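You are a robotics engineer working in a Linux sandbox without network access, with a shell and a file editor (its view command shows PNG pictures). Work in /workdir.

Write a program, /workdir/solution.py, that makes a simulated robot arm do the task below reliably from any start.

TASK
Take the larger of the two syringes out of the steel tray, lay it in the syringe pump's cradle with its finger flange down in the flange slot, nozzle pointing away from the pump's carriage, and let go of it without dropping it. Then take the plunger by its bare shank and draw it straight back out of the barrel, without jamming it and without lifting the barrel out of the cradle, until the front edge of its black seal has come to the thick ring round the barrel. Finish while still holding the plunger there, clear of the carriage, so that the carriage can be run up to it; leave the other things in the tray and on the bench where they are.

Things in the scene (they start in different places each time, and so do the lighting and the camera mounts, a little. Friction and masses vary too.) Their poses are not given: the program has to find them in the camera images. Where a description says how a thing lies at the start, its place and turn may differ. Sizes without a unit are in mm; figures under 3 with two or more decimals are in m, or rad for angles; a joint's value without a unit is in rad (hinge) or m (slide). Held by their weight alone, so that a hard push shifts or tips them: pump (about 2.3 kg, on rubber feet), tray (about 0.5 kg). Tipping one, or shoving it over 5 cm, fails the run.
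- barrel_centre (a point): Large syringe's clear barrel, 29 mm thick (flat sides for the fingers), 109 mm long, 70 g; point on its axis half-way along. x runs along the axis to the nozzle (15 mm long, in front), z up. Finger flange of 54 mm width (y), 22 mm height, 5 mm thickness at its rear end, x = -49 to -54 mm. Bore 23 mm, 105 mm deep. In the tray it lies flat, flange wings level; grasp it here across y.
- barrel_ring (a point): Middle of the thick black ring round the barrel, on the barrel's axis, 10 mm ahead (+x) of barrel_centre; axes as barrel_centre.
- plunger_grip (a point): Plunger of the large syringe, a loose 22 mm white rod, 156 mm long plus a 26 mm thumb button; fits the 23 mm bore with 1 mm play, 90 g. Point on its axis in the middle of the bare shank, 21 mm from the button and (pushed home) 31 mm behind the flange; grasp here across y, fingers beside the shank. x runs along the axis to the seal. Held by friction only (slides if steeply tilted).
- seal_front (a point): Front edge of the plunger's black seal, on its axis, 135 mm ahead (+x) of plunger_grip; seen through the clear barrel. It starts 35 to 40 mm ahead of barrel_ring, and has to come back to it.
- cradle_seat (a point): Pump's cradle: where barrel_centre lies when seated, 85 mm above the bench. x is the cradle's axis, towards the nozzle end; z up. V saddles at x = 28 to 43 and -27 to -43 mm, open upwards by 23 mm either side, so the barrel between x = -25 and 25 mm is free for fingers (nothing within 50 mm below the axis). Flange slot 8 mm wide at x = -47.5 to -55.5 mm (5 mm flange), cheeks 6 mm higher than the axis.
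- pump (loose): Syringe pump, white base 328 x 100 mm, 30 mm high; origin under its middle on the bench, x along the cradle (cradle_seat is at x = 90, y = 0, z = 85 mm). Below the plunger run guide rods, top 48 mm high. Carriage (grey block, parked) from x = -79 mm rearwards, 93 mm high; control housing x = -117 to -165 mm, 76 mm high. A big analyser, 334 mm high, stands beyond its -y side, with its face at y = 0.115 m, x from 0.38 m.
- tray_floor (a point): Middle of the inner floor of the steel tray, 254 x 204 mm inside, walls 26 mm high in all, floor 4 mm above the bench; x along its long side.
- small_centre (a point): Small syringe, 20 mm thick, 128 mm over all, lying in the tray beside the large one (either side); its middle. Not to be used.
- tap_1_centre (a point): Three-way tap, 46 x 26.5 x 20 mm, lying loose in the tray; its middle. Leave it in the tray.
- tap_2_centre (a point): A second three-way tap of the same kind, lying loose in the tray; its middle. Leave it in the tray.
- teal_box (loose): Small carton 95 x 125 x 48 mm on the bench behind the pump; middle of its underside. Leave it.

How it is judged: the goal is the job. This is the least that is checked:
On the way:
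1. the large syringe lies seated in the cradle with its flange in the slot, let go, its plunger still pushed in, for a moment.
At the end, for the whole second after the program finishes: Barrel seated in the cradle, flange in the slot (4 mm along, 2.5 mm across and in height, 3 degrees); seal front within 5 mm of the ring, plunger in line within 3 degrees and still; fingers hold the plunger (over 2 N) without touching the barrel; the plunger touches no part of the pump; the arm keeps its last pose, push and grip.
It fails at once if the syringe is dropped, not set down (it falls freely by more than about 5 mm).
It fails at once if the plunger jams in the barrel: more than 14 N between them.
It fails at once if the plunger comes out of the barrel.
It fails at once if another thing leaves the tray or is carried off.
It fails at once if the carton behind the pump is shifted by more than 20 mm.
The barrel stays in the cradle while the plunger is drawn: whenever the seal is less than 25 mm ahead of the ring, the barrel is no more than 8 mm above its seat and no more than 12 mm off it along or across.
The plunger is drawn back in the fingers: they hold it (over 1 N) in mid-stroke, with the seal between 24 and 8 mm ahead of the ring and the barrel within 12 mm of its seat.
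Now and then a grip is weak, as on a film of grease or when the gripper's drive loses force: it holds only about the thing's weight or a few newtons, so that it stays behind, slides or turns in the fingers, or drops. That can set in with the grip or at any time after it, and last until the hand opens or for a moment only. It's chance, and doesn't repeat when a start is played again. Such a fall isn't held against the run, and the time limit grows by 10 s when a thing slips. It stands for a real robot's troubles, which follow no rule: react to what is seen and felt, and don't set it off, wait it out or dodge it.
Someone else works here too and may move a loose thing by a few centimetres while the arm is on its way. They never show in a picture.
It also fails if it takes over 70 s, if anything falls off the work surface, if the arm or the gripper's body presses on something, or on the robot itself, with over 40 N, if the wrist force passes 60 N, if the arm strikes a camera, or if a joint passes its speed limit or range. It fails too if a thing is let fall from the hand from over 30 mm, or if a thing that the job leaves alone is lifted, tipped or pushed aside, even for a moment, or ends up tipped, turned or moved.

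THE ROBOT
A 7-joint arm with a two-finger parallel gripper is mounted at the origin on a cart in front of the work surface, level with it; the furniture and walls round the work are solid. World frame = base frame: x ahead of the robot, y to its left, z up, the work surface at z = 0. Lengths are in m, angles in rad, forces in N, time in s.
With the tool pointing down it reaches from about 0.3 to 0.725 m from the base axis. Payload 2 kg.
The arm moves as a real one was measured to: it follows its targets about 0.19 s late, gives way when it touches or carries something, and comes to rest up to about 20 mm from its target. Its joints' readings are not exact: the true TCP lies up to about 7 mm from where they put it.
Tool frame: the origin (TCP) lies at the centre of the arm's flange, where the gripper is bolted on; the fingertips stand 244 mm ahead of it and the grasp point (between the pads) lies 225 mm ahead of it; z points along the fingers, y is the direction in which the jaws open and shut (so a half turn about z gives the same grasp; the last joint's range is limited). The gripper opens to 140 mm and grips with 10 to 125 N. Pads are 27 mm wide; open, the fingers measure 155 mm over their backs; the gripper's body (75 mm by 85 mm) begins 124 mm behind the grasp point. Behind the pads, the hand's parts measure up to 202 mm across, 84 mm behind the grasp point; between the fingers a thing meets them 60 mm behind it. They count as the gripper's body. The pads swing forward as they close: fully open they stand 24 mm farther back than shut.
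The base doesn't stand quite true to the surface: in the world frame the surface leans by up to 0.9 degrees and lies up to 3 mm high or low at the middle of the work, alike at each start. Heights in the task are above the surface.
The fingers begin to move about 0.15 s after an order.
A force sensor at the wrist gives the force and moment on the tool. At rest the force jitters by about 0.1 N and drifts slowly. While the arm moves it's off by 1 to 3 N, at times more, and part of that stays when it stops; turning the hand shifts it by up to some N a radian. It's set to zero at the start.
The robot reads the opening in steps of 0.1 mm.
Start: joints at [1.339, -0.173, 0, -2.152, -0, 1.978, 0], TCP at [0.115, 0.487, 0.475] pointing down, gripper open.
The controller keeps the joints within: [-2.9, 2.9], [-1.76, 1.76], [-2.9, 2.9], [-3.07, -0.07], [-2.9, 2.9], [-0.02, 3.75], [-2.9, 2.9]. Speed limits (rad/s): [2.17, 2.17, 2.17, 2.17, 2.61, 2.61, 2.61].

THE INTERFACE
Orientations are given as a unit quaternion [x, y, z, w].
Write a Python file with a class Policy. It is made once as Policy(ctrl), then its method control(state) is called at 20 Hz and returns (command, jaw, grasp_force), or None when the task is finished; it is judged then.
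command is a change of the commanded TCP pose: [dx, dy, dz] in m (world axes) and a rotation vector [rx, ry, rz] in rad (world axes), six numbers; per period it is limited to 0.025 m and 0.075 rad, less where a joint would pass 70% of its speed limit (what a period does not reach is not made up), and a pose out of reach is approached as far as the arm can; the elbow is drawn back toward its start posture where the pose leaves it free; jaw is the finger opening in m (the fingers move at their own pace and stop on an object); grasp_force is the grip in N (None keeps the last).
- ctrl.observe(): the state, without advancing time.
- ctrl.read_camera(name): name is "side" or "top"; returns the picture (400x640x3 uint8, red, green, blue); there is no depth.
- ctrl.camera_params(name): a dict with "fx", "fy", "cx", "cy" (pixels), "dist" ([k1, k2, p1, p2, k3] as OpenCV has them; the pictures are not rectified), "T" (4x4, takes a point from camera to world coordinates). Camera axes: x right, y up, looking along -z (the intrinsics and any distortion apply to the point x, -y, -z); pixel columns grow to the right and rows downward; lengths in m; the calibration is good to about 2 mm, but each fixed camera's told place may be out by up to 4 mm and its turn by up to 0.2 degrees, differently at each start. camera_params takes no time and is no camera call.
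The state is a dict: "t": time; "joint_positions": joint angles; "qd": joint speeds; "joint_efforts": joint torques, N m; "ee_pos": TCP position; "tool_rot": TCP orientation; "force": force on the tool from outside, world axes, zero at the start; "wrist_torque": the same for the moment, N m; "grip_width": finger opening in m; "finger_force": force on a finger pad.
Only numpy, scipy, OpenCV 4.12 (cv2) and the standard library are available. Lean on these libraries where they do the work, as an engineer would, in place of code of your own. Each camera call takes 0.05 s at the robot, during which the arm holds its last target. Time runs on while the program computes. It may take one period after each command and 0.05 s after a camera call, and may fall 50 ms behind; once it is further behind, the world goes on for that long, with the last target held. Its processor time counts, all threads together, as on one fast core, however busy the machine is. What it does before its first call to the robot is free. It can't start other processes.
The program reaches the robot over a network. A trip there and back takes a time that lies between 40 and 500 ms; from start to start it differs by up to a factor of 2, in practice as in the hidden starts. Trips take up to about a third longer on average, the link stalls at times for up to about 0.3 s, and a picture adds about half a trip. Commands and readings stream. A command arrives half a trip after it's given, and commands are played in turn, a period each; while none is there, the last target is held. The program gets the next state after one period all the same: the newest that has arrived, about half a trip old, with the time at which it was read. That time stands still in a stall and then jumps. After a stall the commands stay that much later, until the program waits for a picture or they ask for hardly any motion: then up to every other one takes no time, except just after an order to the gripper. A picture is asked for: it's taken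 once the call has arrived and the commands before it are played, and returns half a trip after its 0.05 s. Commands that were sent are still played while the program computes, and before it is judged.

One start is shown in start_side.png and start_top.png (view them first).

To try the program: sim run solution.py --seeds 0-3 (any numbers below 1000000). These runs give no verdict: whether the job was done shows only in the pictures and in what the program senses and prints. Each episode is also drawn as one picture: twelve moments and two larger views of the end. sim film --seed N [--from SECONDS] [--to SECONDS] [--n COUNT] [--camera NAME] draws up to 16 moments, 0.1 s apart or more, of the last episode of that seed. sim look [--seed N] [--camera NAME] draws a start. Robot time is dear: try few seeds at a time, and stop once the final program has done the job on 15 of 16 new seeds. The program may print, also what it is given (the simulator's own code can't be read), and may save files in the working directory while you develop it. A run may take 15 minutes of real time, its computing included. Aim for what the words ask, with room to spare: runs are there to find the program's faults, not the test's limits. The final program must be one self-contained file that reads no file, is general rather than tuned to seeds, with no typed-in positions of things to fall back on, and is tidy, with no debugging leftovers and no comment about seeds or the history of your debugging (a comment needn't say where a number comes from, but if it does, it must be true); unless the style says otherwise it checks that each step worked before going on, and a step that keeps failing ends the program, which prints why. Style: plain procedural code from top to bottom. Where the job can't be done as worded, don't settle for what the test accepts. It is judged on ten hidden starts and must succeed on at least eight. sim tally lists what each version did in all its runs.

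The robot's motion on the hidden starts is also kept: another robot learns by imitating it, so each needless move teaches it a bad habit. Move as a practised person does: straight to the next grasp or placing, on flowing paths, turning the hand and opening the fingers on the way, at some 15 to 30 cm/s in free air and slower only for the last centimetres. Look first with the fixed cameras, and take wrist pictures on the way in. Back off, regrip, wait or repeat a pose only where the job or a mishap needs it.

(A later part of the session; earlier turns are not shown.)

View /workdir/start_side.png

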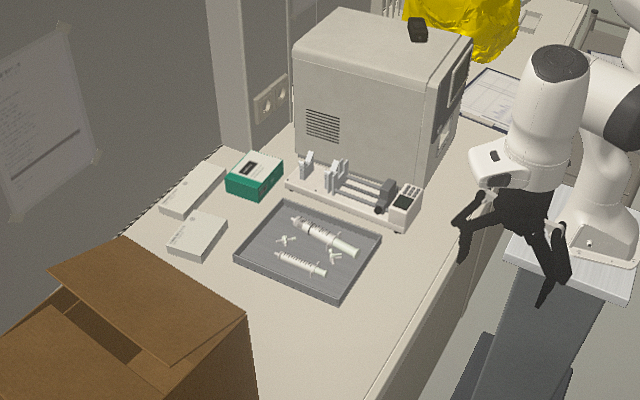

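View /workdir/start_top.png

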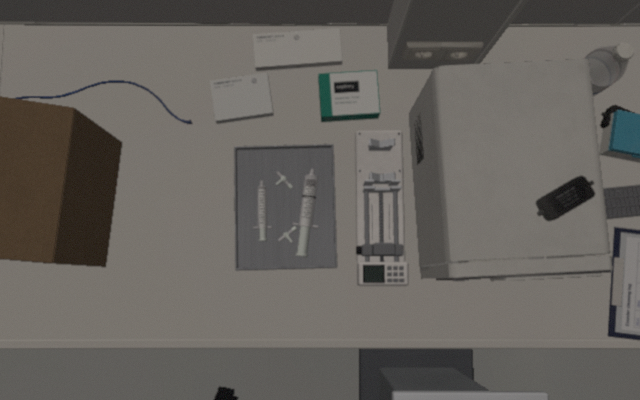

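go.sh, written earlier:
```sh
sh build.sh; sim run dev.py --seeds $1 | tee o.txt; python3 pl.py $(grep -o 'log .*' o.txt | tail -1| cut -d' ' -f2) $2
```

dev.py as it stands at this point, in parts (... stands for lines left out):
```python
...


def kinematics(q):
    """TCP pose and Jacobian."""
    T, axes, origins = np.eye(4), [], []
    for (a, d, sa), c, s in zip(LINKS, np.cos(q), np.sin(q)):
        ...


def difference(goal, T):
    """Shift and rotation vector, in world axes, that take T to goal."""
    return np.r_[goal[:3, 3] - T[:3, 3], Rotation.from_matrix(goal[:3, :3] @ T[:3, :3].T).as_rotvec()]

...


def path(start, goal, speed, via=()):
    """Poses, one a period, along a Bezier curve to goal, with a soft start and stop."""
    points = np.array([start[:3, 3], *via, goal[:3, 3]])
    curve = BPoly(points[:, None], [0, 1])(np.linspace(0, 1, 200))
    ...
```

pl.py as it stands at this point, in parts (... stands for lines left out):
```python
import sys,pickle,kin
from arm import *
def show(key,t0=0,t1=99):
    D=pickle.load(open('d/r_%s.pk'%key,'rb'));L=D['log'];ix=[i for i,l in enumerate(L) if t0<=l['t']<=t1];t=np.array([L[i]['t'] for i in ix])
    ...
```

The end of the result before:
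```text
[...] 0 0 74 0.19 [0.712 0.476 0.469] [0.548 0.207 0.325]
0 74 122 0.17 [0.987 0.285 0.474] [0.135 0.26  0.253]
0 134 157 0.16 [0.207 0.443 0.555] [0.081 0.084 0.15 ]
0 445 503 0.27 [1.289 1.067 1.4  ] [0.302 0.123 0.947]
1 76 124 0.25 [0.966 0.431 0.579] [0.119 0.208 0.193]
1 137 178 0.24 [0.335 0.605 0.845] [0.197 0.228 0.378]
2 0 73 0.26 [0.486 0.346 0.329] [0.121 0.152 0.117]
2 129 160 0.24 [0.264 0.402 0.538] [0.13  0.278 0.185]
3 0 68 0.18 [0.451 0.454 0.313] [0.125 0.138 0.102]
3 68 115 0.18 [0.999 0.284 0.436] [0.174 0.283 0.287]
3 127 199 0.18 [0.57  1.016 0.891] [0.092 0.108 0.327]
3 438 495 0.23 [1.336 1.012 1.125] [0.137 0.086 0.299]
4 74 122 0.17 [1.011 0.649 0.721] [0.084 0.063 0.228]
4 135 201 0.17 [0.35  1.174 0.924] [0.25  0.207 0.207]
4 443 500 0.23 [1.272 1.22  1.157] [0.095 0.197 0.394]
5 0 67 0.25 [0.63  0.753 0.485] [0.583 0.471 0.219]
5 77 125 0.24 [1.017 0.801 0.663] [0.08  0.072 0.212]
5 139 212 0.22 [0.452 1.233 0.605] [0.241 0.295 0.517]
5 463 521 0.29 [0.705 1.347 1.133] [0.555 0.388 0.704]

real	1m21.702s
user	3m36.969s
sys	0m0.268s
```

```bash
cd /workdir; cat > solution.py <<'E'
"""Lays the large syringe in the pump's cradle and draws its plunger back to the ring.

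Things are found by fitting simple solid models to the fixed cameras' pictures. The job is one generator, job(),
which yields a command each period.
"""
import itertools
from types import SimpleNamespace

import cv2
import numpy as np
from scipy.interpolate import BPoly
from scipy.optimize import brentq
from scipy.signal.windows import tukey
from scipy.spatial import ConvexHull
from scipy.spatial.transform import Rotation

cv2.setNumThreads(1)
MM = 0.001
DEG = np.pi / 180
UP = np.array([0.0, 0.0, 1.0])


class Stop(Exception):
    """Ends the program, with the reason."""


# ---------------------------------------------------------------- poses (4 x 4 matrices)

def frame(position=(0, 0, 0), yaw=0.0, pitch=0.0, roll=0.0):
    T = np.eye(4)
    T[:3, :3] = Rotation.from_euler("ZYX", [yaw, pitch, roll]).as_matrix()
    T[:3, 3] = position
    return T


def apply(T, points):
    return np.asarray(points) @ T[:3, :3].T + T[:3, 3]


def relative(T, base):
    return np.linalg.inv(base) @ T


def angles(T):
    """Yaw, pitch and roll."""
    return Rotation.from_matrix(T[:3, :3]).as_euler("ZYX")


def difference(goal, T):
    """Shift and rotation vector, in world axes, that take T to goal."""
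    return np.r_[goal[:3, 3] - T[:3, 3], Rotation.from_matrix(goal[:3, :3] @ T[:3, :3].T).as_rotvec()]


def displaced(T, shift, turn=(0, 0, 0)):
    T = T.copy()
    T[:3, 3] += shift
    T[:3, :3] = Rotation.from_rotvec(turn).as_matrix() @ T[:3, :3]
    return T


# ---------------------------------------------------------------- shapes
# A shape is a list of convex solids (corners, face planes, rough brightness), drawn up in mm; a body is a pair
# (shape, pose). A solid without a brightness is a veil: whatever it covers in a picture is ignored.

def solid(corners, shade):
    corners = np.array(corners, float) * MM
    return corners, np.unique(ConvexHull(corners).equations.round(7), axis=0), shade


def box(x, y, z, shade):
    return solid(list(itertools.product(x, y, z)), shade)


def prism(x, outline, shade):
    return solid([(end, y, z) for end in x for y, z in outline], shade)


def rod(x, radius, shade, y=0.0, z=0.0, sides=12):
    turns = (np.arange(sides) + 0.5) * 2 * np.pi / sides
    corner = radius / np.cos(np.pi / sides) ** 0.67
    return prism(x, np.c_[y + corner * np.cos(turns), z + corner * np.sin(turns)], shade)


def pump_shape():
    shape = [box((-164, 164), (-50, 50), (10.5, 30), 1.0),                  # base
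             box((-165, -117), (-49.3, 49.3), (30, 76), 1.0),               # control housing
             box((-157.6, -122), (-1.8, 41.4), (75, 76.5), 0.24),           # display
             box((-157, -125), (-40, -7.5), (75, 77), 0.7),                 # keys
             box((-103.7, -79), (-41.2, 41.2), (32, 62.4), 0.54),           # carriage
             box((-103.7, -79), (-20.7, 20.7), (62.4, 93), 0.54),
             solid([(-91.4 + 8.3 * np.cos(a), y, 50.7 + 8.3 * np.sin(a))    # its knob
                    for y in (41.2, 52) for a in np.arange(8) * np.pi / 4], 0.13),
             rod((-117, 29), 3.9, 0.56, 0, 44.7, 6)]                        # lead screw
    shape += [rod((-117, 29), 4.6, 0.76, y, 44.8, 6) for y in (-30, 30)]    # guide rods
    for saddle in (118, 133), (47, 63):
        shape += [box(saddle, (-21.5, 21.5), (30, 69.7), 0.85)]
        shape += [prism(saddle, [(0, 65.2), (22.7 * s, 87.6), (27.7 * s, 82.6), (5 * s, 60.2)], 0.85) for s in (-1, 1)]
    for cheek in (42.5, 46.5), (29, 34.5):
        shape += [box(cheek, (-17, 17), (30, 66.3), 0.85)]
        shape += [box(cheek, (17 * s, 35.5 * s), (30, 91), 0.85) for s in (-1, 1)]
    return shape


def hand_shape(opening):
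    """The two pads, with the linkage and body above them veiled."""
    half, tip = opening / 2 / MM, -19 + 24 * (opening / 0.14) ** 2.4
    shape = [box((-40, 40), (-70, 70), (100, 260), None)]
    for s in (-1, 1):
        shape += [box((-13.5, 13.5), (s * half, s * (half + 5.8)), (tip, tip + 65), 0.1),
                  prism((-14, 14), [(s * half, tip + 66), (s * (half + 20), tip + 63), (s * 68, 140), (0, 140)], None)]
    return shape


PUMP = pump_shape()
BARREL = [rod((-53.9, 54.5), 13.3, 1.0),
          rod((8.8, 11.2), 14.6, 0.3),                                      # ring
          box((-36, 46), (-5.5, 5.5), (10, 13.4), 0.88),                    # printed scale
          rod((54.5, 69), 4, 1.0, sides=6),                                 # nozzle
          box((-54, -49), (-27, 27), (-11, 11), 1.0)]                       # flange
PLUNGER = [rod((-106, 36), 10.5, 1.05),                                     # pushed home, in the barrel's frame
           rod((-111, -106), 12.5, 1.05),                                   # thumb button
           rod((36, 50), 13.45, 0.8)]                                       # seal, as it shows through the barrel


def syringe_bodies(T, drawn):
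    return [(BARREL, T), (PLUNGER, T @ frame((-drawn, 0, 0)))]


# ---------------------------------------------------------------- fitting shapes to pictures

LIGHT = np.array([-0.04, 0.06, 0.4])                                        # usual gain in brightness along a normal
FINE = 3                                                                    # rays across a pixel when fitting


def make_camera(params):
    K = np.array([[params["fx"], 0, params["cx"]], [0, params["fy"], params["cy"]], [0, 0, 1]])
    dist = np.array(params["dist"], float)
    T = np.array(params["T"]) @ np.diag([1.0, -1, -1, 1])
    pixels = np.mgrid[:400, :640][::-1].reshape(2, -1).T.astype(np.float32)
    flat = cv2.undistortPoints(pixels[:, None], K, dist).reshape(400, 640, 2)
    rays = (np.dstack([flat, np.ones((400, 640))]) @ T[:3, :3].T).astype(np.float32)
    return SimpleNamespace(K=K, dist=dist, eye=T[:3, 3], from_world=np.linalg.inv(T), rays=rays)


def project(cam, points):
    local = apply(cam.from_world, points).reshape(-1, 3)
    if not len(local):
        return np.zeros((0, 2))
    return cv2.projectPoints(local, np.zeros(3), np.zeros(3), cam.K, cam.dist)[0][:, 0]


def back_project(cam, pixel, height):
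    ray = cv2.getRectSubPix(cam.rays, (1, 1), tuple(map(float, pixel)))[0, 0]
    return cam.eye + ray * (height - cam.eye[2]) / ray[2]


def blur(image, sigma):
    return cv2.GaussianBlur(image, (0, 0), sigma)


def shrink(image):
    return cv2.resize(image.astype(np.float32), None, fx=1 / FINE, fy=1 / FINE, interpolation=cv2.INTER_AREA)


def outline_points(cam, bodies):
    return project(cam, np.vstack([apply(T, s[0]) for shape, T in bodies for s in shape if s[2] is not None]))


def window(cam, bodies, margin):
    """Picture rectangle (left, top, right, bottom) round the bodies."""
    pixels = outline_points(cam, bodies)
    low = np.clip(pixels.min(0) - margin, 0, [632, 392]).astype(int)
    high = np.clip(pixels.max(0) + margin + 1, low + 8, [640, 400]).astype(int)
    return (*low, *high)


def render(cam, bodies, rect, fine):
    """Casts fine x fine rays a pixel. Returns each ray's face (0 for none), depth and direction, and for each face
    its body and its shading terms: the brightness in the usual light, and how it changes as the light moves."""
    left, top, right, bottom = rect
    rays = cv2.resize(cam.rays[top:bottom, left:right], None, fx=fine, fy=fine)
    faces = np.zeros(rays.shape[:2], np.int32)
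    depth = np.full(rays.shape[:2], 9.0, np.float32)
    owners, shading = [-1], [np.zeros(4)]
    for index, (shape, T) in enumerate(bodies):
        for corners, planes, shade in shape:
            pixels = (project(cam, apply(T, corners)) - [left, top] + 0.5) * fine
            (u0, v0), (u1, v1) = np.maximum([pixels.min(0) - 1, pixels.max(0) + 2], 0).astype(int)
            part = np.s_[v0:v1, u0:u1]
            if not faces[part].size:
                continue
            normals = planes[:, :3] @ T[:3, :3].T
            gap = normals @ (cam.eye - T[:3, 3]) + planes[:, 3]
            nearness = -(normals / gap[:, None]).astype(np.float32) @ rays[part].reshape(-1, 3).T
            front = nearness[gap > 0]
            entry = front.min(0).reshape(faces[part].shape)
            hit = (entry > nearness[gap <= 0].max(0).reshape(entry.shape)) & (entry * depth[part] > 1)
            depth[part][hit] = 1 / entry[hit]
            faces[part][hit] = len(owners) + front[:, hit.ravel()].argmin(0)
            owners += [index] * len(front)
            shading += list((np.nan if shade is None else shade) * np.c_[0.6 + normals @ LIGHT, planes[:, :3]][gap > 0])
    return faces, depth, rays, np.array(owners), np.array(shading)


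def paint(picture, faces, owners, shading):
    """Paints the faces like the picture: each body gets a fitted light, from which big faces may stray, and the
    background is filled in from round about. Returns the painting and what it leaves unexplained."""
    bare = cv2.erode((shrink(faces > 0) == 0).astype(np.float32), np.ones((5, 5)))
    ground = (blur(picture * bare, 2.5) + 1e-4 * picture.mean()) / (blur(bare, 2.5) + 1e-4)
    ground = cv2.resize(ground, None, fx=FINE, fy=FINE)
    shading = np.nan_to_num(shading)
    area = np.bincount(faces.ravel(), minlength=len(owners)) + 1e-3
    colours, rest = np.zeros(len(owners), np.float32), picture
    for _ in range(3):
        spread = cv2.resize(rest, None, fx=FINE, fy=FINE, interpolation=cv2.INTER_NEAREST)
        seen = colours + np.bincount(faces.ravel(), spread.ravel(), len(owners)) / area
        lit = np.zeros(len(owners))
        for own in owners == np.arange(owners.max() + 1)[:, None]:
            weighted = shading[own].T * area[own]
            ridge = np.diag([1e-4, 0.003, 0.01, 0.01]) * (area[own].sum() + 1)
            lit[own] = shading[own] @ np.linalg.solve(weighted @ shading[own] + ridge, weighted @ seen[own])
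        colours = (lit + (seen - lit) * area / (area + 500 * FINE ** 2)).astype(np.float32)
        painting = np.where(faces > 0, colours[faces], ground)
        rest = picture - shrink(painting)
    return painting, rest


def fit(cam, gray, place, guess, spread, others=(), sigma=1.5):
    """Refines the parameters of place(parameters) -> bodies by Gauss-Newton steps on the painting's edges.

    spread is how far each parameter may be expected from the guess, others are bodies that stay put, and sigma is
    the blur to start with. Returns the parameters and the share of the bodies' contrast that is explained.
    """
    guess, spread = np.array(guess, float), np.array(spread, float)
    values = guess
    for _ in range(12):
        bodies = place(values)
        rect = left, top, right, bottom = window(cam, bodies, 5)
        picture = gray[top:bottom, left:right]
        faces, depth, rays, owners, shading = render(cam, bodies + list(others), rect, FINE)
        painting, rest = paint(picture, faces, owners, shading)
        nudged = [place(values + nudge) for nudge in np.diag(spread) / 100]
        slopes = np.zeros((len(values), picture.size), np.float32)
        for axis, (dv, du) in enumerate([(0, 1), (1, 0)]):
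            v, u = np.nonzero(faces[dv:, du:] != faces[:len(faces) - dv, :faces.shape[1] - du])
            contrast = painting[v + dv, u + du] - painting[v, u]
            nearer = depth[v + dv, u + du] < depth[v, u]                    # an edge moves with its nearer side
            v, u = v + dv * nearer, u + du * nearer
            for index, (_, T) in enumerate(bodies):
                own = owners[faces[v, u]] == index
                points = cam.eye + rays[v[own], u[own]] * depth[v[own], u[own], None]
                cells = v[own] // FINE * picture.shape[1] + u[own] // FINE
                start = project(cam, points)[:, axis]
                for k, moved in enumerate(nudged):
                    flow = project(cam, apply(moved[index][1] @ np.linalg.inv(T), points))[:, axis] - start
                    slopes[k] -= np.bincount(cells, 100 * flow * contrast[own] / FINE, picture.size)
        slopes = np.array([blur(s.reshape(picture.shape), sigma).ravel() for s in slopes])
        seen = blur(shrink(np.isnan(shading)[faces, 0]), sigma).ravel() < 0.03
        error = blur(rest, sigma).ravel()
        edges = seen * (slopes ** 2).sum(0)
        scale = max(0.1 * picture.mean(), np.sqrt(edges @ error ** 2 / (edges.sum() + 1e-9)))
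        weighted = slopes * seen / (scale ** 2 + error ** 2)
        values = values + spread * np.linalg.solve(weighted @ slopes.T + np.eye(len(values)),
                                                   weighted @ error - (values - guess) / spread)
        travel = np.abs(outline_points(cam, place(values)) - outline_points(cam, bodies)).max()
        if sigma <= 0.7 and travel < 0.15:
            break
        if travel < 0.3 * sigma:
            sigma = max(0.7, sigma / 2.5)
    own = seen & (blur(shrink((faces > 0) & (owners[faces] < len(bodies))), 1).ravel() > 0.1)
    if own.sum() < 20:
        return values, 0.0
    return values, 1 - blur(rest, 0.7).ravel()[own].var() / blur(picture, 0.7).ravel()[own].var()


def search(cam, gray, shape, centre, reach, yaws, ground, others=()):
    """Coarse template search for a shape lying level within reach of centre. Returns x, y and yaw."""
    margin = int(reach * cam.K[0, 0] / np.linalg.norm(centre - cam.eye))
    if others:
        hidden = cv2.dilate((render(cam, others, (0, 0, 640, 400), 1)[0] > 0).astype(np.uint8), np.ones((5, 5)))
        left, top, right, bottom = window(cam, [(shape, frame(centre, np.mean(yaws)))], 3)
        gray = np.where(hidden, np.percentile(gray[top:bottom, left:right], 60), gray).astype(np.float32)
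    gray = blur(gray, 1.0)
    found = []
    for yaw in yaws:
        bodies = [(shape, frame(centre, yaw))]
        rect = left, top, right, bottom = window(cam, bodies, 3)
        faces, _, _, _, shading = render(cam, bodies, rect, 1)
        template = blur(np.where(faces > 0, shading[faces, 0], ground).astype(np.float32), 1.0)
        mask = cv2.dilate((faces > 0).astype(np.float32), np.ones((5, 5)))
        u0, v0 = max(left - margin, 0), max(top - margin, 0)
        scores = cv2.matchTemplate(gray[v0:bottom + margin, u0:right + margin], template, cv2.TM_CCOEFF_NORMED, mask=mask)
        _, score, _, (u, v) = cv2.minMaxLoc(np.nan_to_num(scores, posinf=0))
        x, y, _ = back_project(cam, project(cam, centre)[0] + [u0 + u - left, v0 + v - top], centre[2])
        found.append((score, x, y, yaw))
    return max(found)[1:]


# ---------------------------------------------------------------- the arm
# "hand" is the frame at the grasp point, with z back up the tool and y across the jaws. The arm acts like a soft
# spring with dry friction in each joint; the spring, damping and friction figures were fitted to its logged motion.

PERIOD = 0.05
LAG = 7                                                                     # periods until a command shows in readings
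LINKS = [(0, 0.333, 0), (0, 0, -1), (0, 0.316, 1), (0.0825, 0, 1), (-0.0825, 0.384, -1), (0, 0, 1), (0.088, 0.107, 1)]
HOME = np.array([1.339, -0.173, 0, -2.152, 0, 1.978, 0])
TCP_TO_HAND = frame((0, 0, 0.225), roll=np.pi) @ frame(yaw=1.2 * DEG)       # the jaws stand turned from the readings
READING_ERROR = np.array([-4.5, 0, -4.5]) * MM                              # usual true place of the hand less its reading
JOINT_STIFFNESS, TOOL_STIFFNESS = np.diag([46, 35, 58, 29, 41, 29, 11.6]), np.diag([459] * 3 + [17.9] * 3)
JOINT_DAMPING, TOOL_DAMPING = np.diag([5.9, 8.8, 7.4, 7.4, 4.4, 2.9, 1.5]), np.diag([43] * 3 + [2.5] * 3)
JOINT_INERTIA, TOOL_MASS = np.diag([0.2, 0.7, 0, 0, 0.3, 0.09, 0.03]), 5.2
FRICTION = 0.93 * np.array([0.79, 1.29, 0.83, 0.88, 0.94, 0.71, 0.43])      # a little less, so that it doesn't hunt
TORQUE_BIAS = np.array([0.16, -0.28, 0.43, -0.05, 0.06, 0.12, 0.01])
SAG = 3.59                                                                  # weight that the arm leaves uncompensated, N
ELBOW_PULL = np.array([0, 0.07, 0.04, 0.07, 0, 0.07, 0])


def kinematics(q):
    """TCP pose and Jacobian."""
    T, axes, origins = np.eye(4), [], []
    for (a, d, sa), c, s in zip(LINKS, np.cos(q), np.sin(q)):
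        ca = 1 - abs(sa)
        T = T @ [[c, -s, 0, a], [s * ca, c * ca, -sa, -d * sa], [s * sa, c * sa, ca, d * ca], [0, 0, 0, 1]]
        axes.append(T[:3, 2])
        origins.append(T[:3, 3])
    return T, np.vstack([np.cross(axes, T[:3, 3] - origins).T, np.transpose(axes)])


def make_arm(ctrl):
    tcp = kinematics(HOME)[0]
    hand = tcp @ TCP_TO_HAND
    return SimpleNamespace(
        ctrl=ctrl, state=None, fresh=True, hand=hand, hands=[hand] * 4,     # readings
        wrenches=[np.zeros(6)] * 4, tare=np.zeros(6), shift=READING_ERROR,
        goal=hand, jaw=0.14, grip=30.0, load=0.0,                           # what is wanted
        planned=HOME, target=HOME, command=tcp, sliding=np.zeros(7),        # the model's state
        trim=np.zeros(6), history=[(hand, np.zeros(6))] * (LAG + 6))


def take_state(arm, state):
    arm.fresh = arm.state is None or state["t"] > arm.state["t"]
    arm.state = state
    tcp = frame(state["ee_pos"])
    tcp[:3, :3] = Rotation.from_quat(state["tool_rot"]).as_matrix()
    arm.hand = tcp @ TCP_TO_HAND
    if arm.fresh:
        arm.wrenches = arm.wrenches[1:] + [np.r_[state["force"], state["wrist_torque"]]]
        arm.hands = arm.hands[1:] + [arm.hand]


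def tare(arm):
    arm.tare = np.mean(arm.wrenches, 0)


def felt(arm):
    return (np.mean(arm.wrenches[-2:], 0) - arm.tare)[:3]


def felt_across(arm):
    """Force across the jaws, from the wrist moment, which is much less noisy than the force itself."""
    return (np.mean(arm.wrenches[-2:], 0) - arm.tare)[3:] @ arm.hand[:3, 0] / 0.235


def beyond(value, dead):
    return value - np.clip(value, -dead, dead)


def update_trim(arm):
    """Learns what the model misses, in slow motion only, and across the direction of travel."""
    goal, trim = arm.history[-LAG]
    recent = np.array([g[:3, 3] for g, _ in arm.history])
    speed = np.linalg.norm(np.diff(recent, axis=0), axis=1).max() / PERIOD
    travel = difference(arm.history[-3][0], arm.history[-LAG - 4][0])
    if not arm.fresh or speed > 0.05 or np.linalg.norm(travel[3:]) > 0.02:
        return
    error = difference(goal, arm.hand)
    error[:3] -= travel[:3] * (travel[:3] @ error[:3]) / (travel[:3] @ travel[:3] + (0.7 * MM) ** 2)
    error = beyond(error, np.repeat([0.15 * MM, 0.002], 3))
    limit = np.repeat([0.008, 0.03], 3)
    arm.trim = np.clip(arm.trim + 0.15 * (trim + error - arm.trim), -limit, limit)


def step(arm, goal, learn=True):
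    """One period's command: to the pose whose spring pull overcomes friction, damping and load and so takes the
    hand to goal."""
    if np.linalg.norm(felt(arm)) > 20:
        raise Stop("the hand has run into something")
    if learn:
        update_trim(arm)
    arm.goal = goal
    arm.history = arm.history[1:] + [(goal, arm.trim)]
    T, J = kinematics(arm.planned)
    inverse, elbow = np.linalg.pinv(J), np.linalg.svd(J)[2][-1]
    needed = inverse @ difference(displaced(goal, arm.trim[:3], arm.trim[3:]) @ np.linalg.inv(TCP_TO_HAND), T)
    compliance = np.linalg.inv(JOINT_STIFFNESS + J.T @ TOOL_STIFFNESS @ J)
    damping = (JOINT_DAMPING + J.T @ TOOL_DAMPING @ J) / PERIOD
    acceleration = np.clip(np.diff([g[:3, 3] for g, _ in arm.history[-3:]], 2, axis=0)[0] / PERIOD ** 2, -1, 1)
    torque = TORQUE_BIAS + J[2] * (SAG + arm.load) + (JOINT_INERTIA @ inverse[:, :3] + TOOL_MASS * J[:3].T) @ acceleration

    def outcome(swing):
        change = needed + swing * elbow
        sliding = np.clip(arm.sliding + change / 0.0003, -1, 1)
        return change, sliding, arm.planned + change + compliance @ (damping @ change + FRICTION * sliding + torque)

    # The robot chooses the elbow's target itself: find the swing of the elbow that goes with its choice.
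    free = np.linalg.svd(kinematics(arm.target)[1])[2][-1]
    chosen = free @ (arm.target + ELBOW_PULL * (HOME - arm.target))
    change, arm.sliding, arm.target = outcome(brentq(lambda s: free @ outcome(s)[2] - chosen, -1, 1, xtol=1e-6))
    arm.planned = arm.planned + change
    command = difference(kinematics(arm.target)[0], arm.command)
    command /= max(1, np.linalg.norm(command[:3]) / 0.024, np.linalg.norm(command[3:]) / 0.07)
    arm.command = displaced(arm.command, command[:3], command[3:])
    return command, arm.jaw, arm.grip


def path(start, goal, speed, via=()):
    """Poses, one a period, along a Bezier curve to goal, with a soft start and stop."""
    points = np.array([start[:3, 3], *via, goal[:3, 3]])
    curve = BPoly(points[:, None], [0, 1])(np.linspace(0, 1, 200))
    run = np.r_[0, np.cumsum(np.linalg.norm(np.diff(curve, axis=0), axis=1) + 1e-9)]
    turn = difference(goal, start)[3:]
    cruise = max(run[-1] / speed, np.linalg.norm(turn) / 0.8)
    ramp = 0.25 + min(1.2 * speed, cruise)
    time = max(cruise, ramp) + ramp
    shares = np.cumsum(tukey(int(time / PERIOD) + 2, 2 * ramp / time)[1:-1])
    for share in shares / shares[-1]:
        yield displaced(start, [np.interp(share * run[-1], run, c) for c in curve.T] - points[0], turn * share)


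def at_rest(arm):
    return np.linalg.norm(arm.hands[-1][:3, 3] - arm.hands[0][:3, 3]) < 0.6 * MM


def move(arm, goal, speed, via=(), within=2 * MM, stop=lambda: False):
    """Takes the hand to goal and waits until the readings have come within reach of it. False if stop() cut in."""
    for pose in path(arm.goal, goal, speed, via):
        if stop():
            return False
        yield step(arm, pose)
    for _ in range(30):
        if stop():
            return False
        if np.linalg.norm(difference(goal, arm.hand)[:3]) < within and (within > MM or at_rest(arm)):
            break
        yield step(arm, goal)
    return True


def rise(arm, height):
    """Backs out along the fingers from where the hand is."""
    yield from move(arm, arm.hand @ frame((0, 0, height)), 0.12, within=4 * MM)


def holding(arm, thickness):
    return abs(arm.state["grip_width"] - thickness) < 3 * MM and arm.state["finger_force"] > 0.5 * arm.grip


def close_on(arm, thickness, force):
    """Closes the fingers gently. Returns whether they hold something that thick, firmly."""
    arm.grip = force
    for _ in range(30):
        arm.jaw = max(arm.jaw - 0.05 * PERIOD, thickness - 10 * MM)
        yield step(arm, arm.goal, learn=False)
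        if holding(arm, thickness):
            return True
    return False


def let_go(arm, opening, periods=LAG + 2):
    arm.jaw = opening
    for _ in range(periods):
        yield step(arm, arm.goal, learn=False)
    arm.load = 0.0


def press(arm, lowest):
    """Lowers the hand until it bears down with a few newtons, giving way across the jaws so that a V can centre
    the barrel. Returns False if it came down to lowest without meeting that force."""
    tare(arm)
    calm = waited = 0
    while calm < 2 and waited < 30:
        force = felt(arm)
        across = np.cross(UP, arm.hand[:3, 0])
        sink = np.clip(5 * MM * (3.2 - force[2]), -0.01, 0.022) if arm.goal[2, 3] > lowest else 0.0
        velocity = 3 * MM * beyond(force @ across, 0.4) * across - sink * UP
        yield step(arm, displaced(arm.goal, velocity * PERIOD), learn=np.linalg.norm(force) < 0.8)
        calm = calm + 1 if force[2] > 2.4 and abs(force @ across) < 0.9 and at_rest(arm) else 0
        waited += sink < 0.005
    return felt(arm)[2] > 2


# ---------------------------------------------------------------- seeing the things
# Things' poses are as the side camera has them, at their known heights; arm.shift takes readings into that frame.

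BENCH = frame((0.52, 0.33, 0), pitch=0.42 * DEG, roll=-0.14 * DEG) @ frame((-0.52, -0.33, 0))   # its measured lean
WORK_CENTRE, WORK_REACH = np.array([0.52, 0.33, 0]), 0.3
SEAT = frame(np.array([90 + 2.4, -4.0, 85 - 0.6]) * MM)                     # with the fits' offset, measured by touch
AXIS_IN_TRAY = 18.5 * MM


def picture(arm, name="side"):
    image = arm.ctrl.read_camera(name)
    take_state(arm, arm.ctrl.observe())
    return image.mean(2, dtype=np.float32)


def seen_hand(arm):
    return displaced(arm.hand, arm.shift)


def reading(arm, T):
    return displaced(T, -arm.shift)


def hand_bodies(arm):
    return [(hand_shape(arm.state["grip_width"]), seen_hand(arm))]


def on_bench(x, y, yaw, height=0.0):
    return BENCH @ frame((x, y, height), yaw)


def see_hand(arm, cam, gray, others):
    """Updates arm.shift from where the pads show."""
    shape = hand_shape(arm.state["grip_width"])
    shift, quality = fit(cam, gray, lambda v: [(shape, displaced(arm.hand, [*v, arm.shift[2]]))],
                         arm.shift[:2], [0.01, 0.01], others, sigma=3)
    if quality > 0.7:
        arm.shift = np.r_[shift, arm.shift[2]]


def see_level(cam, gray, shape, place, height, ground, last, others, turn):
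    """Fits a thing that stands level on the bench, near its last pose if there is one. Returns x, y, yaw, ..."""
    if last is None:
        guesses = [search(cam, gray, shape, WORK_CENTRE + UP * height, WORK_REACH,
                          np.arange(-turn, turn + DEG, 4 * DEG), ground, others)]
    else:
        x, y, _ = relative(last, BENCH)[:3, 3]
        yaw = angles(last)[0]
        guesses = [search(cam, gray, shape, last[:3, 3], 0.06, yaw + np.arange(-12, 13, 4) * DEG, ground, others)]
        if np.hypot(guesses[0][0] - x, guesses[0][1] - y) < 6 * MM and abs(guesses[0][2] - yaw) < 5 * DEG:
            guesses = []
        guesses.append((x, y, yaw))
    fits = [fit(cam, gray, place, [*guess, 2.5 * MM], [0.01, 0.01, 0.05, 4 * MM], others) for guess in guesses]
    return max(fits, key=lambda f: f[1])


def see_pump(cam, gray, last=None, others=()):
    values, quality = see_level(cam, gray, PUMP, lambda v: [(PUMP, on_bench(*v[:3]))], 0.0, 0.9, last, others, 24 * DEG)
    if quality < 0.5:
        raise Stop("the pump is not to be seen, or too much of it is hidden")
    return on_bench(*values[:3])


def see_lying(cam, gray, last=None, others=(), turn=36 * DEG):
    """Pose of the syringe lying flat, and how far its plunger is out."""
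    place = lambda v: syringe_bodies(on_bench(*v[:3], AXIS_IN_TRAY), v[3])
    values, quality = see_level(cam, gray, BARREL + PLUNGER, place, AXIS_IN_TRAY, 0.7, last, others, turn)
    if quality < 0.6:
        raise Stop("the large syringe is not to be seen lying flat")
    return on_bench(*values[:3], AXIS_IN_TRAY), values[3]


def see_upright(cam, gray, guesses, others):
    """Fits the syringe in the upright plane of each guess (pose, drawn). Returns the best pose, drawn and quality."""
    found = []
    for T, drawn in guesses:
        pose = lambda v: T @ frame((v[0], 0, v[1]), pitch=v[2])
        values, quality = fit(cam, gray, lambda v: syringe_bodies(pose(v), v[3]), [0, 0, 0, drawn],
                              [5 * MM, 5 * MM, 0.05, 4 * MM], others, sigma=2)
        found.append((pose(values), values[3], quality))
    return max(found, key=lambda f: f[2])


def see_held(arm, cam, gray, scene):
    """Updates the syringe's pose in the hand. Its height is known from where it was taken, unless it has slipped."""
    pump = [(PUMP, scene.pump)]
    see_hand(arm, cam, gray, pump + syringe_bodies(seen_hand(arm) @ scene.held, scene.drawn))
    expected, others = seen_hand(arm) @ scene.held, pump + hand_bodies(arm)
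    pose = lambda v: expected @ frame((v[0], v[1], 0), pitch=v[2])
    values, quality = fit(cam, gray, lambda v: syringe_bodies(pose(v), scene.drawn), [0, 0, 0], [5 * MM, 5 * MM, 0.03], others)
    if quality > 0.72 and np.all(np.abs(values) < [4 * MM, 4 * MM, 2.5 * DEG]):
        syringe = pose([*values[:2], 0])
    else:
        guesses = [(expected @ frame(pitch=-tilt * DEG), scene.drawn) for tilt in (0, 8, 18, 30, 45)]
        syringe, scene.drawn, quality = see_upright(cam, gray, guesses, others)
        if quality < 0.55:
            raise Stop("the syringe has slipped and can't be made out in the hand")
    scene.held = relative(syringe, seen_hand(arm))


def finger_room(cam, gray, syringe):
    """Gaps to leave between the barrel and the finger on its -y and +y side, so as to miss a tap lying close by."""
    syringe, _ = see_lying(cam, gray, syringe)
    along, out = np.arange(-50, 35) * MM, np.arange(20, 32) * MM
    gaps = []
    for side in (-1, 1):
        spots = np.array([(x, side * y, -5 * MM) for x in along for y in out])
        pixels = project(cam, apply(syringe, spots)).reshape(len(along), len(out), 2).astype(np.float32)
        strip = cv2.remap(gray, pixels, None, cv2.INTER_LINEAR)
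        taken = (strip > 1.12 * np.median(strip))[np.abs(along - GRIP_ON_BARREL[0]) < 17 * MM].any(0)
        nearest = out[taken].min() if taken.any() else np.inf
        gaps.append(np.clip(nearest - BARREL_THICKNESS / 2 - FINGER_THICKNESS - 1.5 * MM, 2.5 * MM, 6.5 * MM))
    return gaps


# ---------------------------------------------------------------- the job

BARREL_THICKNESS, SHANK_THICKNESS, FINGER_THICKNESS = 29 * MM, 22 * MM, 7.5 * MM
SYRINGE_WEIGHT = 1.57
GRIP_ON_BARREL = np.array([-8, 0, 9]) * MM                                  # towards its centre of mass, tips off the floor
GRIP_ON_SHANK = np.array([-85, 0, 6]) * MM                                  # with the plunger pushed home
STROKE = 40 * MM                                                            # from pushed home to the seal at the ring
CHEEK_HEIGHT = 17 * MM                                                      # of the axis over the seat, flange on a cheek
CRADLE_OPENING = 36 * MM
ANALYSER_FACE = 0.115
HAND_OUTLINE = np.array([(25, -19), (25, 40), (45, 50), (68, 140), (80, 245)]) * MM   # half-width, way up the tool


def lean_at(arm, pump):
    """Least lean of the hand towards +y that keeps it out of the analyser, from laying down to the end of the draw."""
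    spots = apply(pump @ SEAT, [GRIP_ON_BARREL, GRIP_ON_SHANK - [STROKE, 0, 0]]) - arm.shift + READING_ERROR
    room = spots[:, 1].min() - ANALYSER_FACE
    for lean in np.arange(0, 21) * DEG:
        extent = (HAND_OUTLINE + [0, GRIP_ON_BARREL[2]]) @ [np.cos(lean), -np.sin(lean)]
        if extent.max() + 3 * MM < room:
            return lean
    return None


def no_room(pump):
    gap = (pump @ SEAT)[1, 3] - ANALYSER_FACE
    return Stop(f"no room for the fingers: the cradle's axis is {gap / MM:+.0f} mm from the analyser's face")


def pick_up(arm, cam, scene):
    """Takes the syringe by the barrel. Returns whether it is in the hand."""
    def grasp():
        sidestep = (scene.gaps[1] - scene.gaps[0]) / 2
        return reading(arm, scene.syringe @ frame(roll=-scene.grasp_lean) @ frame(GRIP_ON_BARREL + [0, sidestep, 0]))

    arm.jaw = BARREL_THICKNESS + sum(scene.gaps)
    hover = grasp() @ frame((0, 0, 0.04))
    far = np.linalg.norm(difference(hover, arm.goal)[:2]) > 0.02
    yield from move(arm, hover, 0.28, [hover[:3, 3] + UP * 0.06] if far else [], within=3 * MM)

    gray = picture(arm)
    if not scene.in_cradle:
        scene.syringe, scene.drawn = see_lying(cam, gray, scene.syringe, hand_bodies(arm))
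    see_hand(arm, cam, gray, [(PUMP, scene.pump)] * scene.in_cradle + syringe_bodies(scene.syringe, scene.drawn))
    tare(arm)
    hover = grasp() @ frame((0, 0, 0.04))
    if np.linalg.norm(difference(hover, arm.goal)[:2]) > 0.015:
        yield from move(arm, hover, 0.15, within=5 * MM)
    if not (yield from move(arm, grasp(), 0.08, [hover[:3, 3]], within=1.5 * MM, stop=lambda: felt(arm)[2] > 3)):
        print("A finger met something on the way down to the barrel.")
        scene.gaps = [gap + 2 * MM for gap in scene.gaps]
        yield from rise(arm, 0.025)
        return False

    if not (yield from close_on(arm, BARREL_THICKNESS, 40)):
        print("The fingers got no firm hold of the barrel.")
        yield from let_go(arm, BARREL_THICKNESS + sum(scene.gaps))
        return False
    scene.held = frame(relative(scene.syringe, seen_hand(arm))[:3, 3] * [1, 0, 1])
    arm.load = SYRINGE_WEIGHT
    return True


def over_cradle(arm, scene, height=0.0):
    """Hand pose, in readings, that holds the syringe that high over its seat."""
    seat = scene.pump @ SEAT @ frame((0, 0, height), roll=-scene.lean)
    return reading(arm, seat @ np.linalg.inv(scene.held))


def lost(arm):
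    return arm.state["grip_width"] < BARREL_THICKNESS - 4 * MM


def carry(arm, goal):
    """Carries the syringe up, over and down to goal. Returns whether it is still in the hand."""
    top = max(goal[2, 3], arm.goal[2, 3]) + min(0.045, np.linalg.norm(difference(goal, arm.goal)[:2]))
    return (yield from move(arm, goal, 0.24, [[*arm.goal[:2, 3], top], [*goal[:2, 3], top]], stop=lambda: lost(arm)))


def put_back(arm, scene):
    """Lays the syringe down again where it lay in the tray."""
    down = reading(arm, scene.tray_place @ np.linalg.inv(scene.held))
    if (yield from carry(arm, displaced(down, UP * 0.012))):
        yield from press(arm, down[2, 3] - 0.012)
    yield from let_go(arm, BARREL_THICKNESS + sum(scene.gaps))
    yield from rise(arm, 0.04)


def lay_in_cradle(arm, cam, scene):
    """Carries the syringe over and lowers its flange into the slot. Returns whether it is down, still held."""
    if not (yield from carry(arm, over_cradle(arm, scene, CHEEK_HEIGHT + 9 * MM))):
        return False
    look, offsets = True, [0.0]
    for _ in range(7):
        if look:
            gray = picture(arm)
            if lost(arm):
                return False
            in_hand = hand_bodies(arm) + syringe_bodies(seen_hand(arm) @ scene.held, scene.drawn)
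            scene.pump = see_pump(cam, gray, scene.pump, in_hand)
            see_held(arm, cam, gray, scene)
            if relative(seen_hand(arm) @ scene.held, scene.pump @ SEAT)[2, 3] < 4 * MM:
                return True
            lean = lean_at(arm, scene.pump)
            if lean is None:
                yield from put_back(arm, scene)
                raise no_room(scene.pump)
            scene.lean = max(lean, scene.lean)
            tilt = abs(angles(scene.held)[1])
            if abs(np.linalg.inv(scene.held)[0, 3]) > 12 * MM or tilt > 20 * DEG:
                print("The syringe has slipped too far to go into the cradle.")
                yield from put_back(arm, scene)
                return False

        aim = over_cradle(arm, scene)
        along = scene.pump[:3, 0]
        start = displaced(aim, along * offsets[0] + UP * (CHEEK_HEIGHT + 4 * MM))
        if not (yield from move(arm, start, 0.08, within=0.8 * MM, stop=lambda: lost(arm))):
            return False
        firm = yield from press(arm, aim[2, 3] - 0.012)
        miss = difference(arm.hand, aim)[:3]
        if firm and abs(miss[2]) < 4 * MM:
            return True
        look = not firm or abs(miss[2] - CHEEK_HEIGHT) > 4 * MM
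        if look:
            print("The syringe did not come to rest where expected.")
        else:
            print("The flange landed on a cheek.")
            side = -np.sign(miss @ along)
            offsets = offsets[1:] or list(side * np.array([2, -2, 4, -4]) * MM)
    raise Stop("the flange would not go into the slot")


def shank_pose(arm, scene, barrel_x, drawn):
    """Hand pose at the plunger's grip, worked out from where the hand last held the seated barrel."""
    return scene.seat_by_touch @ frame(GRIP_ON_SHANK + [barrel_x - drawn, 0, 0])


def go_to_shank(arm, scene):
    """Lets go of the barrel and hops back over the flange to the shank."""
    axis = apply(arm.hand, scene.held[:3, 3] * [1, 0, 1])
    scene.seat_by_touch = displaced(scene.pump @ frame(roll=-scene.lean), axis - scene.pump[:3, 3])
    yield from let_go(arm, CRADLE_OPENING, periods=3)
    shank = shank_pose(arm, scene, 0.0, scene.drawn)
    lift = shank[:3, 2] * 0.058
    yield from move(arm, shank, 0.17, [axis + lift + arm.hand[:3, 2] * GRIP_ON_BARREL[2], shank[:3, 3] + lift], within=1.2 * MM)


def seated(arm, cam, scene, drawn_guesses):
    """Looks at the syringe in the cradle. Returns whether it lies seated."""
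    gray = picture(arm)
    seat = scene.pump @ SEAT @ frame(roll=-scene.lean / 2)
    others = [(PUMP, scene.pump)] + hand_bodies(arm)
    scene.syringe, scene.drawn, quality = see_upright(cam, gray, [(seat, d) for d in drawn_guesses], others)
    offset = relative(scene.syringe, seat)
    if quality > 0.6 and np.abs(offset[:3, 3]).max() < 4 * MM and abs(angles(offset)[1]) < 3 * DEG:
        return True
    on_cheek = seat @ frame((0, 0, 8 * MM), pitch=10 * DEG)
    scene.syringe, scene.drawn, quality = see_upright(cam, gray, [(scene.syringe, scene.drawn), (on_cheek, 2 * MM)], others)
    if quality < 0.6:
        raise Stop("the syringe is not to be seen in the cradle")
    return False


def slide_plunger(arm, scene, distance):
    """Draws the held plunger back along the cradle's axis, giving way to whatever pushes it sideways, up or down.
    Returns False if the grip or the plunger gave trouble."""
    give = np.zeros(3)
    poses = list(path(arm.goal, displaced(arm.goal, -scene.pump[:3, 0] * distance), 0.04))
    for pose in poses + poses[-1:] * (LAG + 2):
        if not holding(arm, SHANK_THICKNESS) or np.linalg.norm(felt(arm)) > 6:
            return False
        give += 3 * MM * PERIOD * (beyond(felt_across(arm), 0.3) * pose[:3, 1] + beyond(felt(arm)[2], 1.2) * UP)
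        give = np.clip(give, -4 * MM, 4 * MM)
        yield step(arm, displaced(pose, give))
    return True


def grip_and_slide(arm, cam, scene, wanted):
    """Takes the shank, with the hand already there, and slides the plunger until it is seen to be out by wanted."""
    for attempt in range(5):
        if not holding(arm, SHANK_THICKNESS):
            if attempt:
                yield from let_go(arm, CRADLE_OPENING)
                yield from move(arm, shank_pose(arm, scene, 0.0, scene.drawn), 0.05, within=1.2 * MM)
            tare(arm)
            if not (yield from close_on(arm, SHANK_THICKNESS, 15)):
                print("The fingers got no firm hold of the plunger.")
                continue
        start, before = arm.hand, scene.drawn
        smooth = yield from slide_plunger(arm, scene, wanted - before)
        expected = before - difference(arm.hand, start)[:3] @ scene.pump[:3, 0]
        if not seated(arm, cam, scene, [expected, expected - 7 * MM]):
            print("The barrel has risen in the cradle.")
            smooth = False
        if smooth and abs(scene.drawn - wanted) < 2.5 * MM and holding(arm, SHANK_THICKNESS):
            return
        print(f"The plunger is out by {scene.drawn / MM:.1f} mm, not held at {wanted / MM:.0f} mm as wanted.")
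        if not smooth:
            yield from let_go(arm, CRADLE_OPENING)
    raise Stop("the plunger could not be brought to its place")


def job(arm):
    side, top = (make_camera(arm.ctrl.camera_params(name)) for name in ("side", "top"))
    gray = picture(arm)
    scene = SimpleNamespace(pump=see_pump(side, gray), in_cradle=False)
    scene.lean = lean_at(arm, scene.pump)
    if scene.lean is None:
        raise no_room(scene.pump)
    scene.grasp_lean = GRASP_SHARE * scene.lean
    scene.syringe, scene.drawn = see_lying(side, gray)
    scene.gaps = finger_room(top, picture(arm, "top"), scene.syringe)

    for _ in range(5):
        if not (yield from pick_up(arm, side, scene)):
            continue
        if not scene.in_cradle:
            scene.tray_place = scene.syringe
        if (yield from lay_in_cradle(arm, side, scene)):
            yield from go_to_shank(arm, scene)
            scene.in_cradle = True
            if seated(arm, side, scene, [scene.drawn]):
                break
            print("The syringe lies in the cradle, but not seated.")
            yield from rise(arm, 0.05)
        else:
            print("The syringe is no longer in the hand.")
            arm.jaw, arm.load, scene.in_cradle = BARREL_THICKNESS + sum(scene.gaps), 0.0, False
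            yield from rise(arm, max(0.13 - arm.hand[2, 3], 0.0))
            scene.syringe, scene.drawn = see_lying(side, picture(arm), None, hand_bodies(arm), turn=80 * DEG)
    else:
        raise Stop("the syringe could not be laid in the cradle")

    if scene.drawn > 7 * MM:
        print("The plunger has slid out on the way; pushing it back in first.")
        yield from grip_and_slide(arm, side, scene, 3 * MM)
        yield from let_go(arm, CRADLE_OPENING, periods=2 * LAG)
    yield from grip_and_slide(arm, side, scene, STROKE)
    print(f"Done: the seal is {(STROKE - scene.drawn) / MM:+.1f} mm from the ring.")


GRASP_SHARE = 0.0


class Policy:
    def __init__(self, ctrl):
        self.arm = make_arm(ctrl)
        self.steps = job(self.arm)

    def control(self, state):
        take_state(self.arm, state)
        try:
            return next(self.steps, None)
        except Stop as reason:
            print("Stopped:", reason)
            return None
E
cat > devhook.py <<'E'

def _wrap():
    G = globals(); f0 = fit
    def f(cam, gray, place, guess, spread, others=(), sigma=1.5):
        v, q = f0(cam, gray, place, guess, spread, others, sigma); b = place(v)[0]
        n = 'pump' if b[0] is PUMP else 'syr' if b[0] is BARREL else 'hand'
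        if VERB: print('   ', n, ' '.join('%.1f' % x for x in v * np.where(np.array(spread) > .02, 57.3, 1e3)), 'q%.2f' % q)
        return v, q
    G['fit'] = f
    for name in ('pick_up', 'lay_in_cradle', 'press', 'go_to_shank', 'close_on', 'slide_plunger', 'put_back'):
        def mk(g, name):
            def w(arm, *a, **k):
                t = arm.state['t']; r = yield from g(arm, *a, **k)
                x = ''
                if name == 'press': x = (difference(arm.hand, arm.goal)[:3] * 1e3).round(1), 'z over aim %.1f' % ((arm.hand[2, 3] - a[0] - .012) * 1e3), 'dxy', (difference(arm.hand, arm.history[0][0])[:2] * 1e3).round(1)
                if name == 'lay_in_cradle' and r: x = 'miss', (difference(arm.hand, over_cradle(arm, a[1]))[:3] * 1e3).round(1), 'lean %.0f' % (a[1].lean / DEG), 'gaps', np.round(a[1].gaps, 4), 'held', (a[1].held[:3, 3] * 1e3).round(1)
                if name not in ('press', 'close_on') or VERB: print('%.1f-%.1f' % (t, arm.state['t']), name, r, *x)
                return r
            return w
        G[name] = mk(G[name], name)
VERB = 1
_wrap()
E
cat > build.sh <<'E'
cat solution.py devhook.py ${X:-/dev/null} devtail.py > dev.py
E
sed -i 's/^from arm import \*/from solution import */' pl.py
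mkdir -p d/old; mv d/r_*.pk d/old/; sh go.sh 8-9 0
```

View /workdir/pics/P.png

```text
seed 8: ran (17.79 s, 1.34 s of it while the program computed)
  peaks (forces smoothed over 0.04 s; joint_speed as a share of its limit): {'wrist_N': 3.42, 'joint_speed': 0.3}; upsets: ['pump was moved 16 mm at 7.0 s']
  printed:
        pump 433.1 209.6 2.9 2.5 q0.87
        syr 474.4 452.7 -5.6 3.4 q0.84
        syr 473.3 453.1 -5.6 2.6 q0.77
        syr 474.5 452.9 -5.4 3.5 q0.66
        hand -4.8 -6.6 q0.94
    5.2-5.8 close_on True
    1.1-5.8 pick_up True
        pump 442.4 222.6 2.8 2.5 q0.86
        pump 442.1 222.7 2.9 2.5 q0.86
        hand -4.5 -6.8 q0.96
        syr -0.5 -0.2 -0.1 q0.91
    9.4-11.4 press True [0.3 0.3 6.6] z over aim 0.2 dxy [0.3 0.3]
    5.8-11.4 lay_in_cradle True miss [0.3 0.3 0.2] lean 0 gaps [0.0065 0.0065] held [ 7.6 -0.2 -9.6]
    11.4-13.7 go_to_shank None
        syr 0.8 0.4 -0.8 3.5 q0.87
    13.9-14.4 close_on True
    14.4-16.1 slide_plunger True
        syr 0.9 0.2 -0.8 39.4 q0.87
        syr 0.9 0.3 -0.7 39.4 q0.87
    Done: the seal is +0.6 mm from the ring.
    log 0.39458
seed 9: ran (18.43 s, 1.26 s of it while the program computed)
  peaks (forces smoothed over 0.04 s; joint_speed as a share of its limit): {'wrist_N': 3.05, 'joint_speed': 0.32}; upsets: ['pump was moved 22 mm at 3.1 s']
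  printed:
        pump 499.3 213.0 5.5 2.5 q0.88
        syr 521.7 371.5 9.1 4.4 q0.84
        syr 526.1 367.2 8.8 3.2 q0.81
        syr 525.5 369.5 9.0 3.1 q0.80
        syr 522.4 372.3 9.8 5.3 q0.81
        hand -6.0 4.4 q0.94
    4.8-5.3 close_on True
    1.1-5.3 pick_up True
        pump 480.7 202.1 5.6 2.5 q0.87
        pump 480.7 202.2 5.6 2.5 q0.87
        hand -6.1 7.2 q0.81
        syr -1.4 0.5 0.3 q0.88
    9.2-11.3 press True [-1.1  2.1  6. ] z over aim 0.8 dxy [-1.1  2.5]
    5.3-11.3 lay_in_cradle True miss [-1.1  2.5  0.8] lean 3 gaps [0.0065 0.0065] held [  6.4   0.5 -10.3]
    11.3-14.2 go_to_shank None
        syr 0.2 0.2 -0.8 3.8 q0.89
    14.5-15.1 close_on True
    15.1-16.7 slide_plunger True
        syr 0.4 -0.1 0.1 40.4 q0.87
        syr 0.2 -0.1 0.2 40.0 q0.88
    Done: the seal is -0.0 mm from the ring.
    log 0.38994
seed 8 drawn, picture: /workdir/pics/film_23_8.png
seed 9 drawn, picture: /workdir/pics/film_23_9.png
2 run
Traceback (most recent call last):
  File "/workdir/pl.py", line 15, in <module>
    if __name__=='__main__': show(sys.argv[1],*map(float,sys.argv[2:]))
                             ~~~~^^^^^^^^^^^^^^^^^^^^^^^^^^^^^^^^^^^^^^
  File "/workdir/pl.py", line 7, in show
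    kin.plot([('err mm',c(E*1e3,5)),('err deg',c(E[:,3:]*57.3,1.5)),('trim',c(g('trim')*1e3)),('F',c(F-g('tare'),8)),('Fz raw',[(t,F[:,2])]),('Tq',c(g('wrist_torque'))),('z',[(t,np.clip(H[:,2],0,.15)*1e3)]),('w, ff',[(t,np.clip(g('grip_width')*1e3,0,50)),(t,g('finger_force'))])],'pics/P.png',H=150)
                                                                                                     ~^~~~~~~~~~
ValueError: operands could not be broadcast together with shapes (289,3) (289,6)
```

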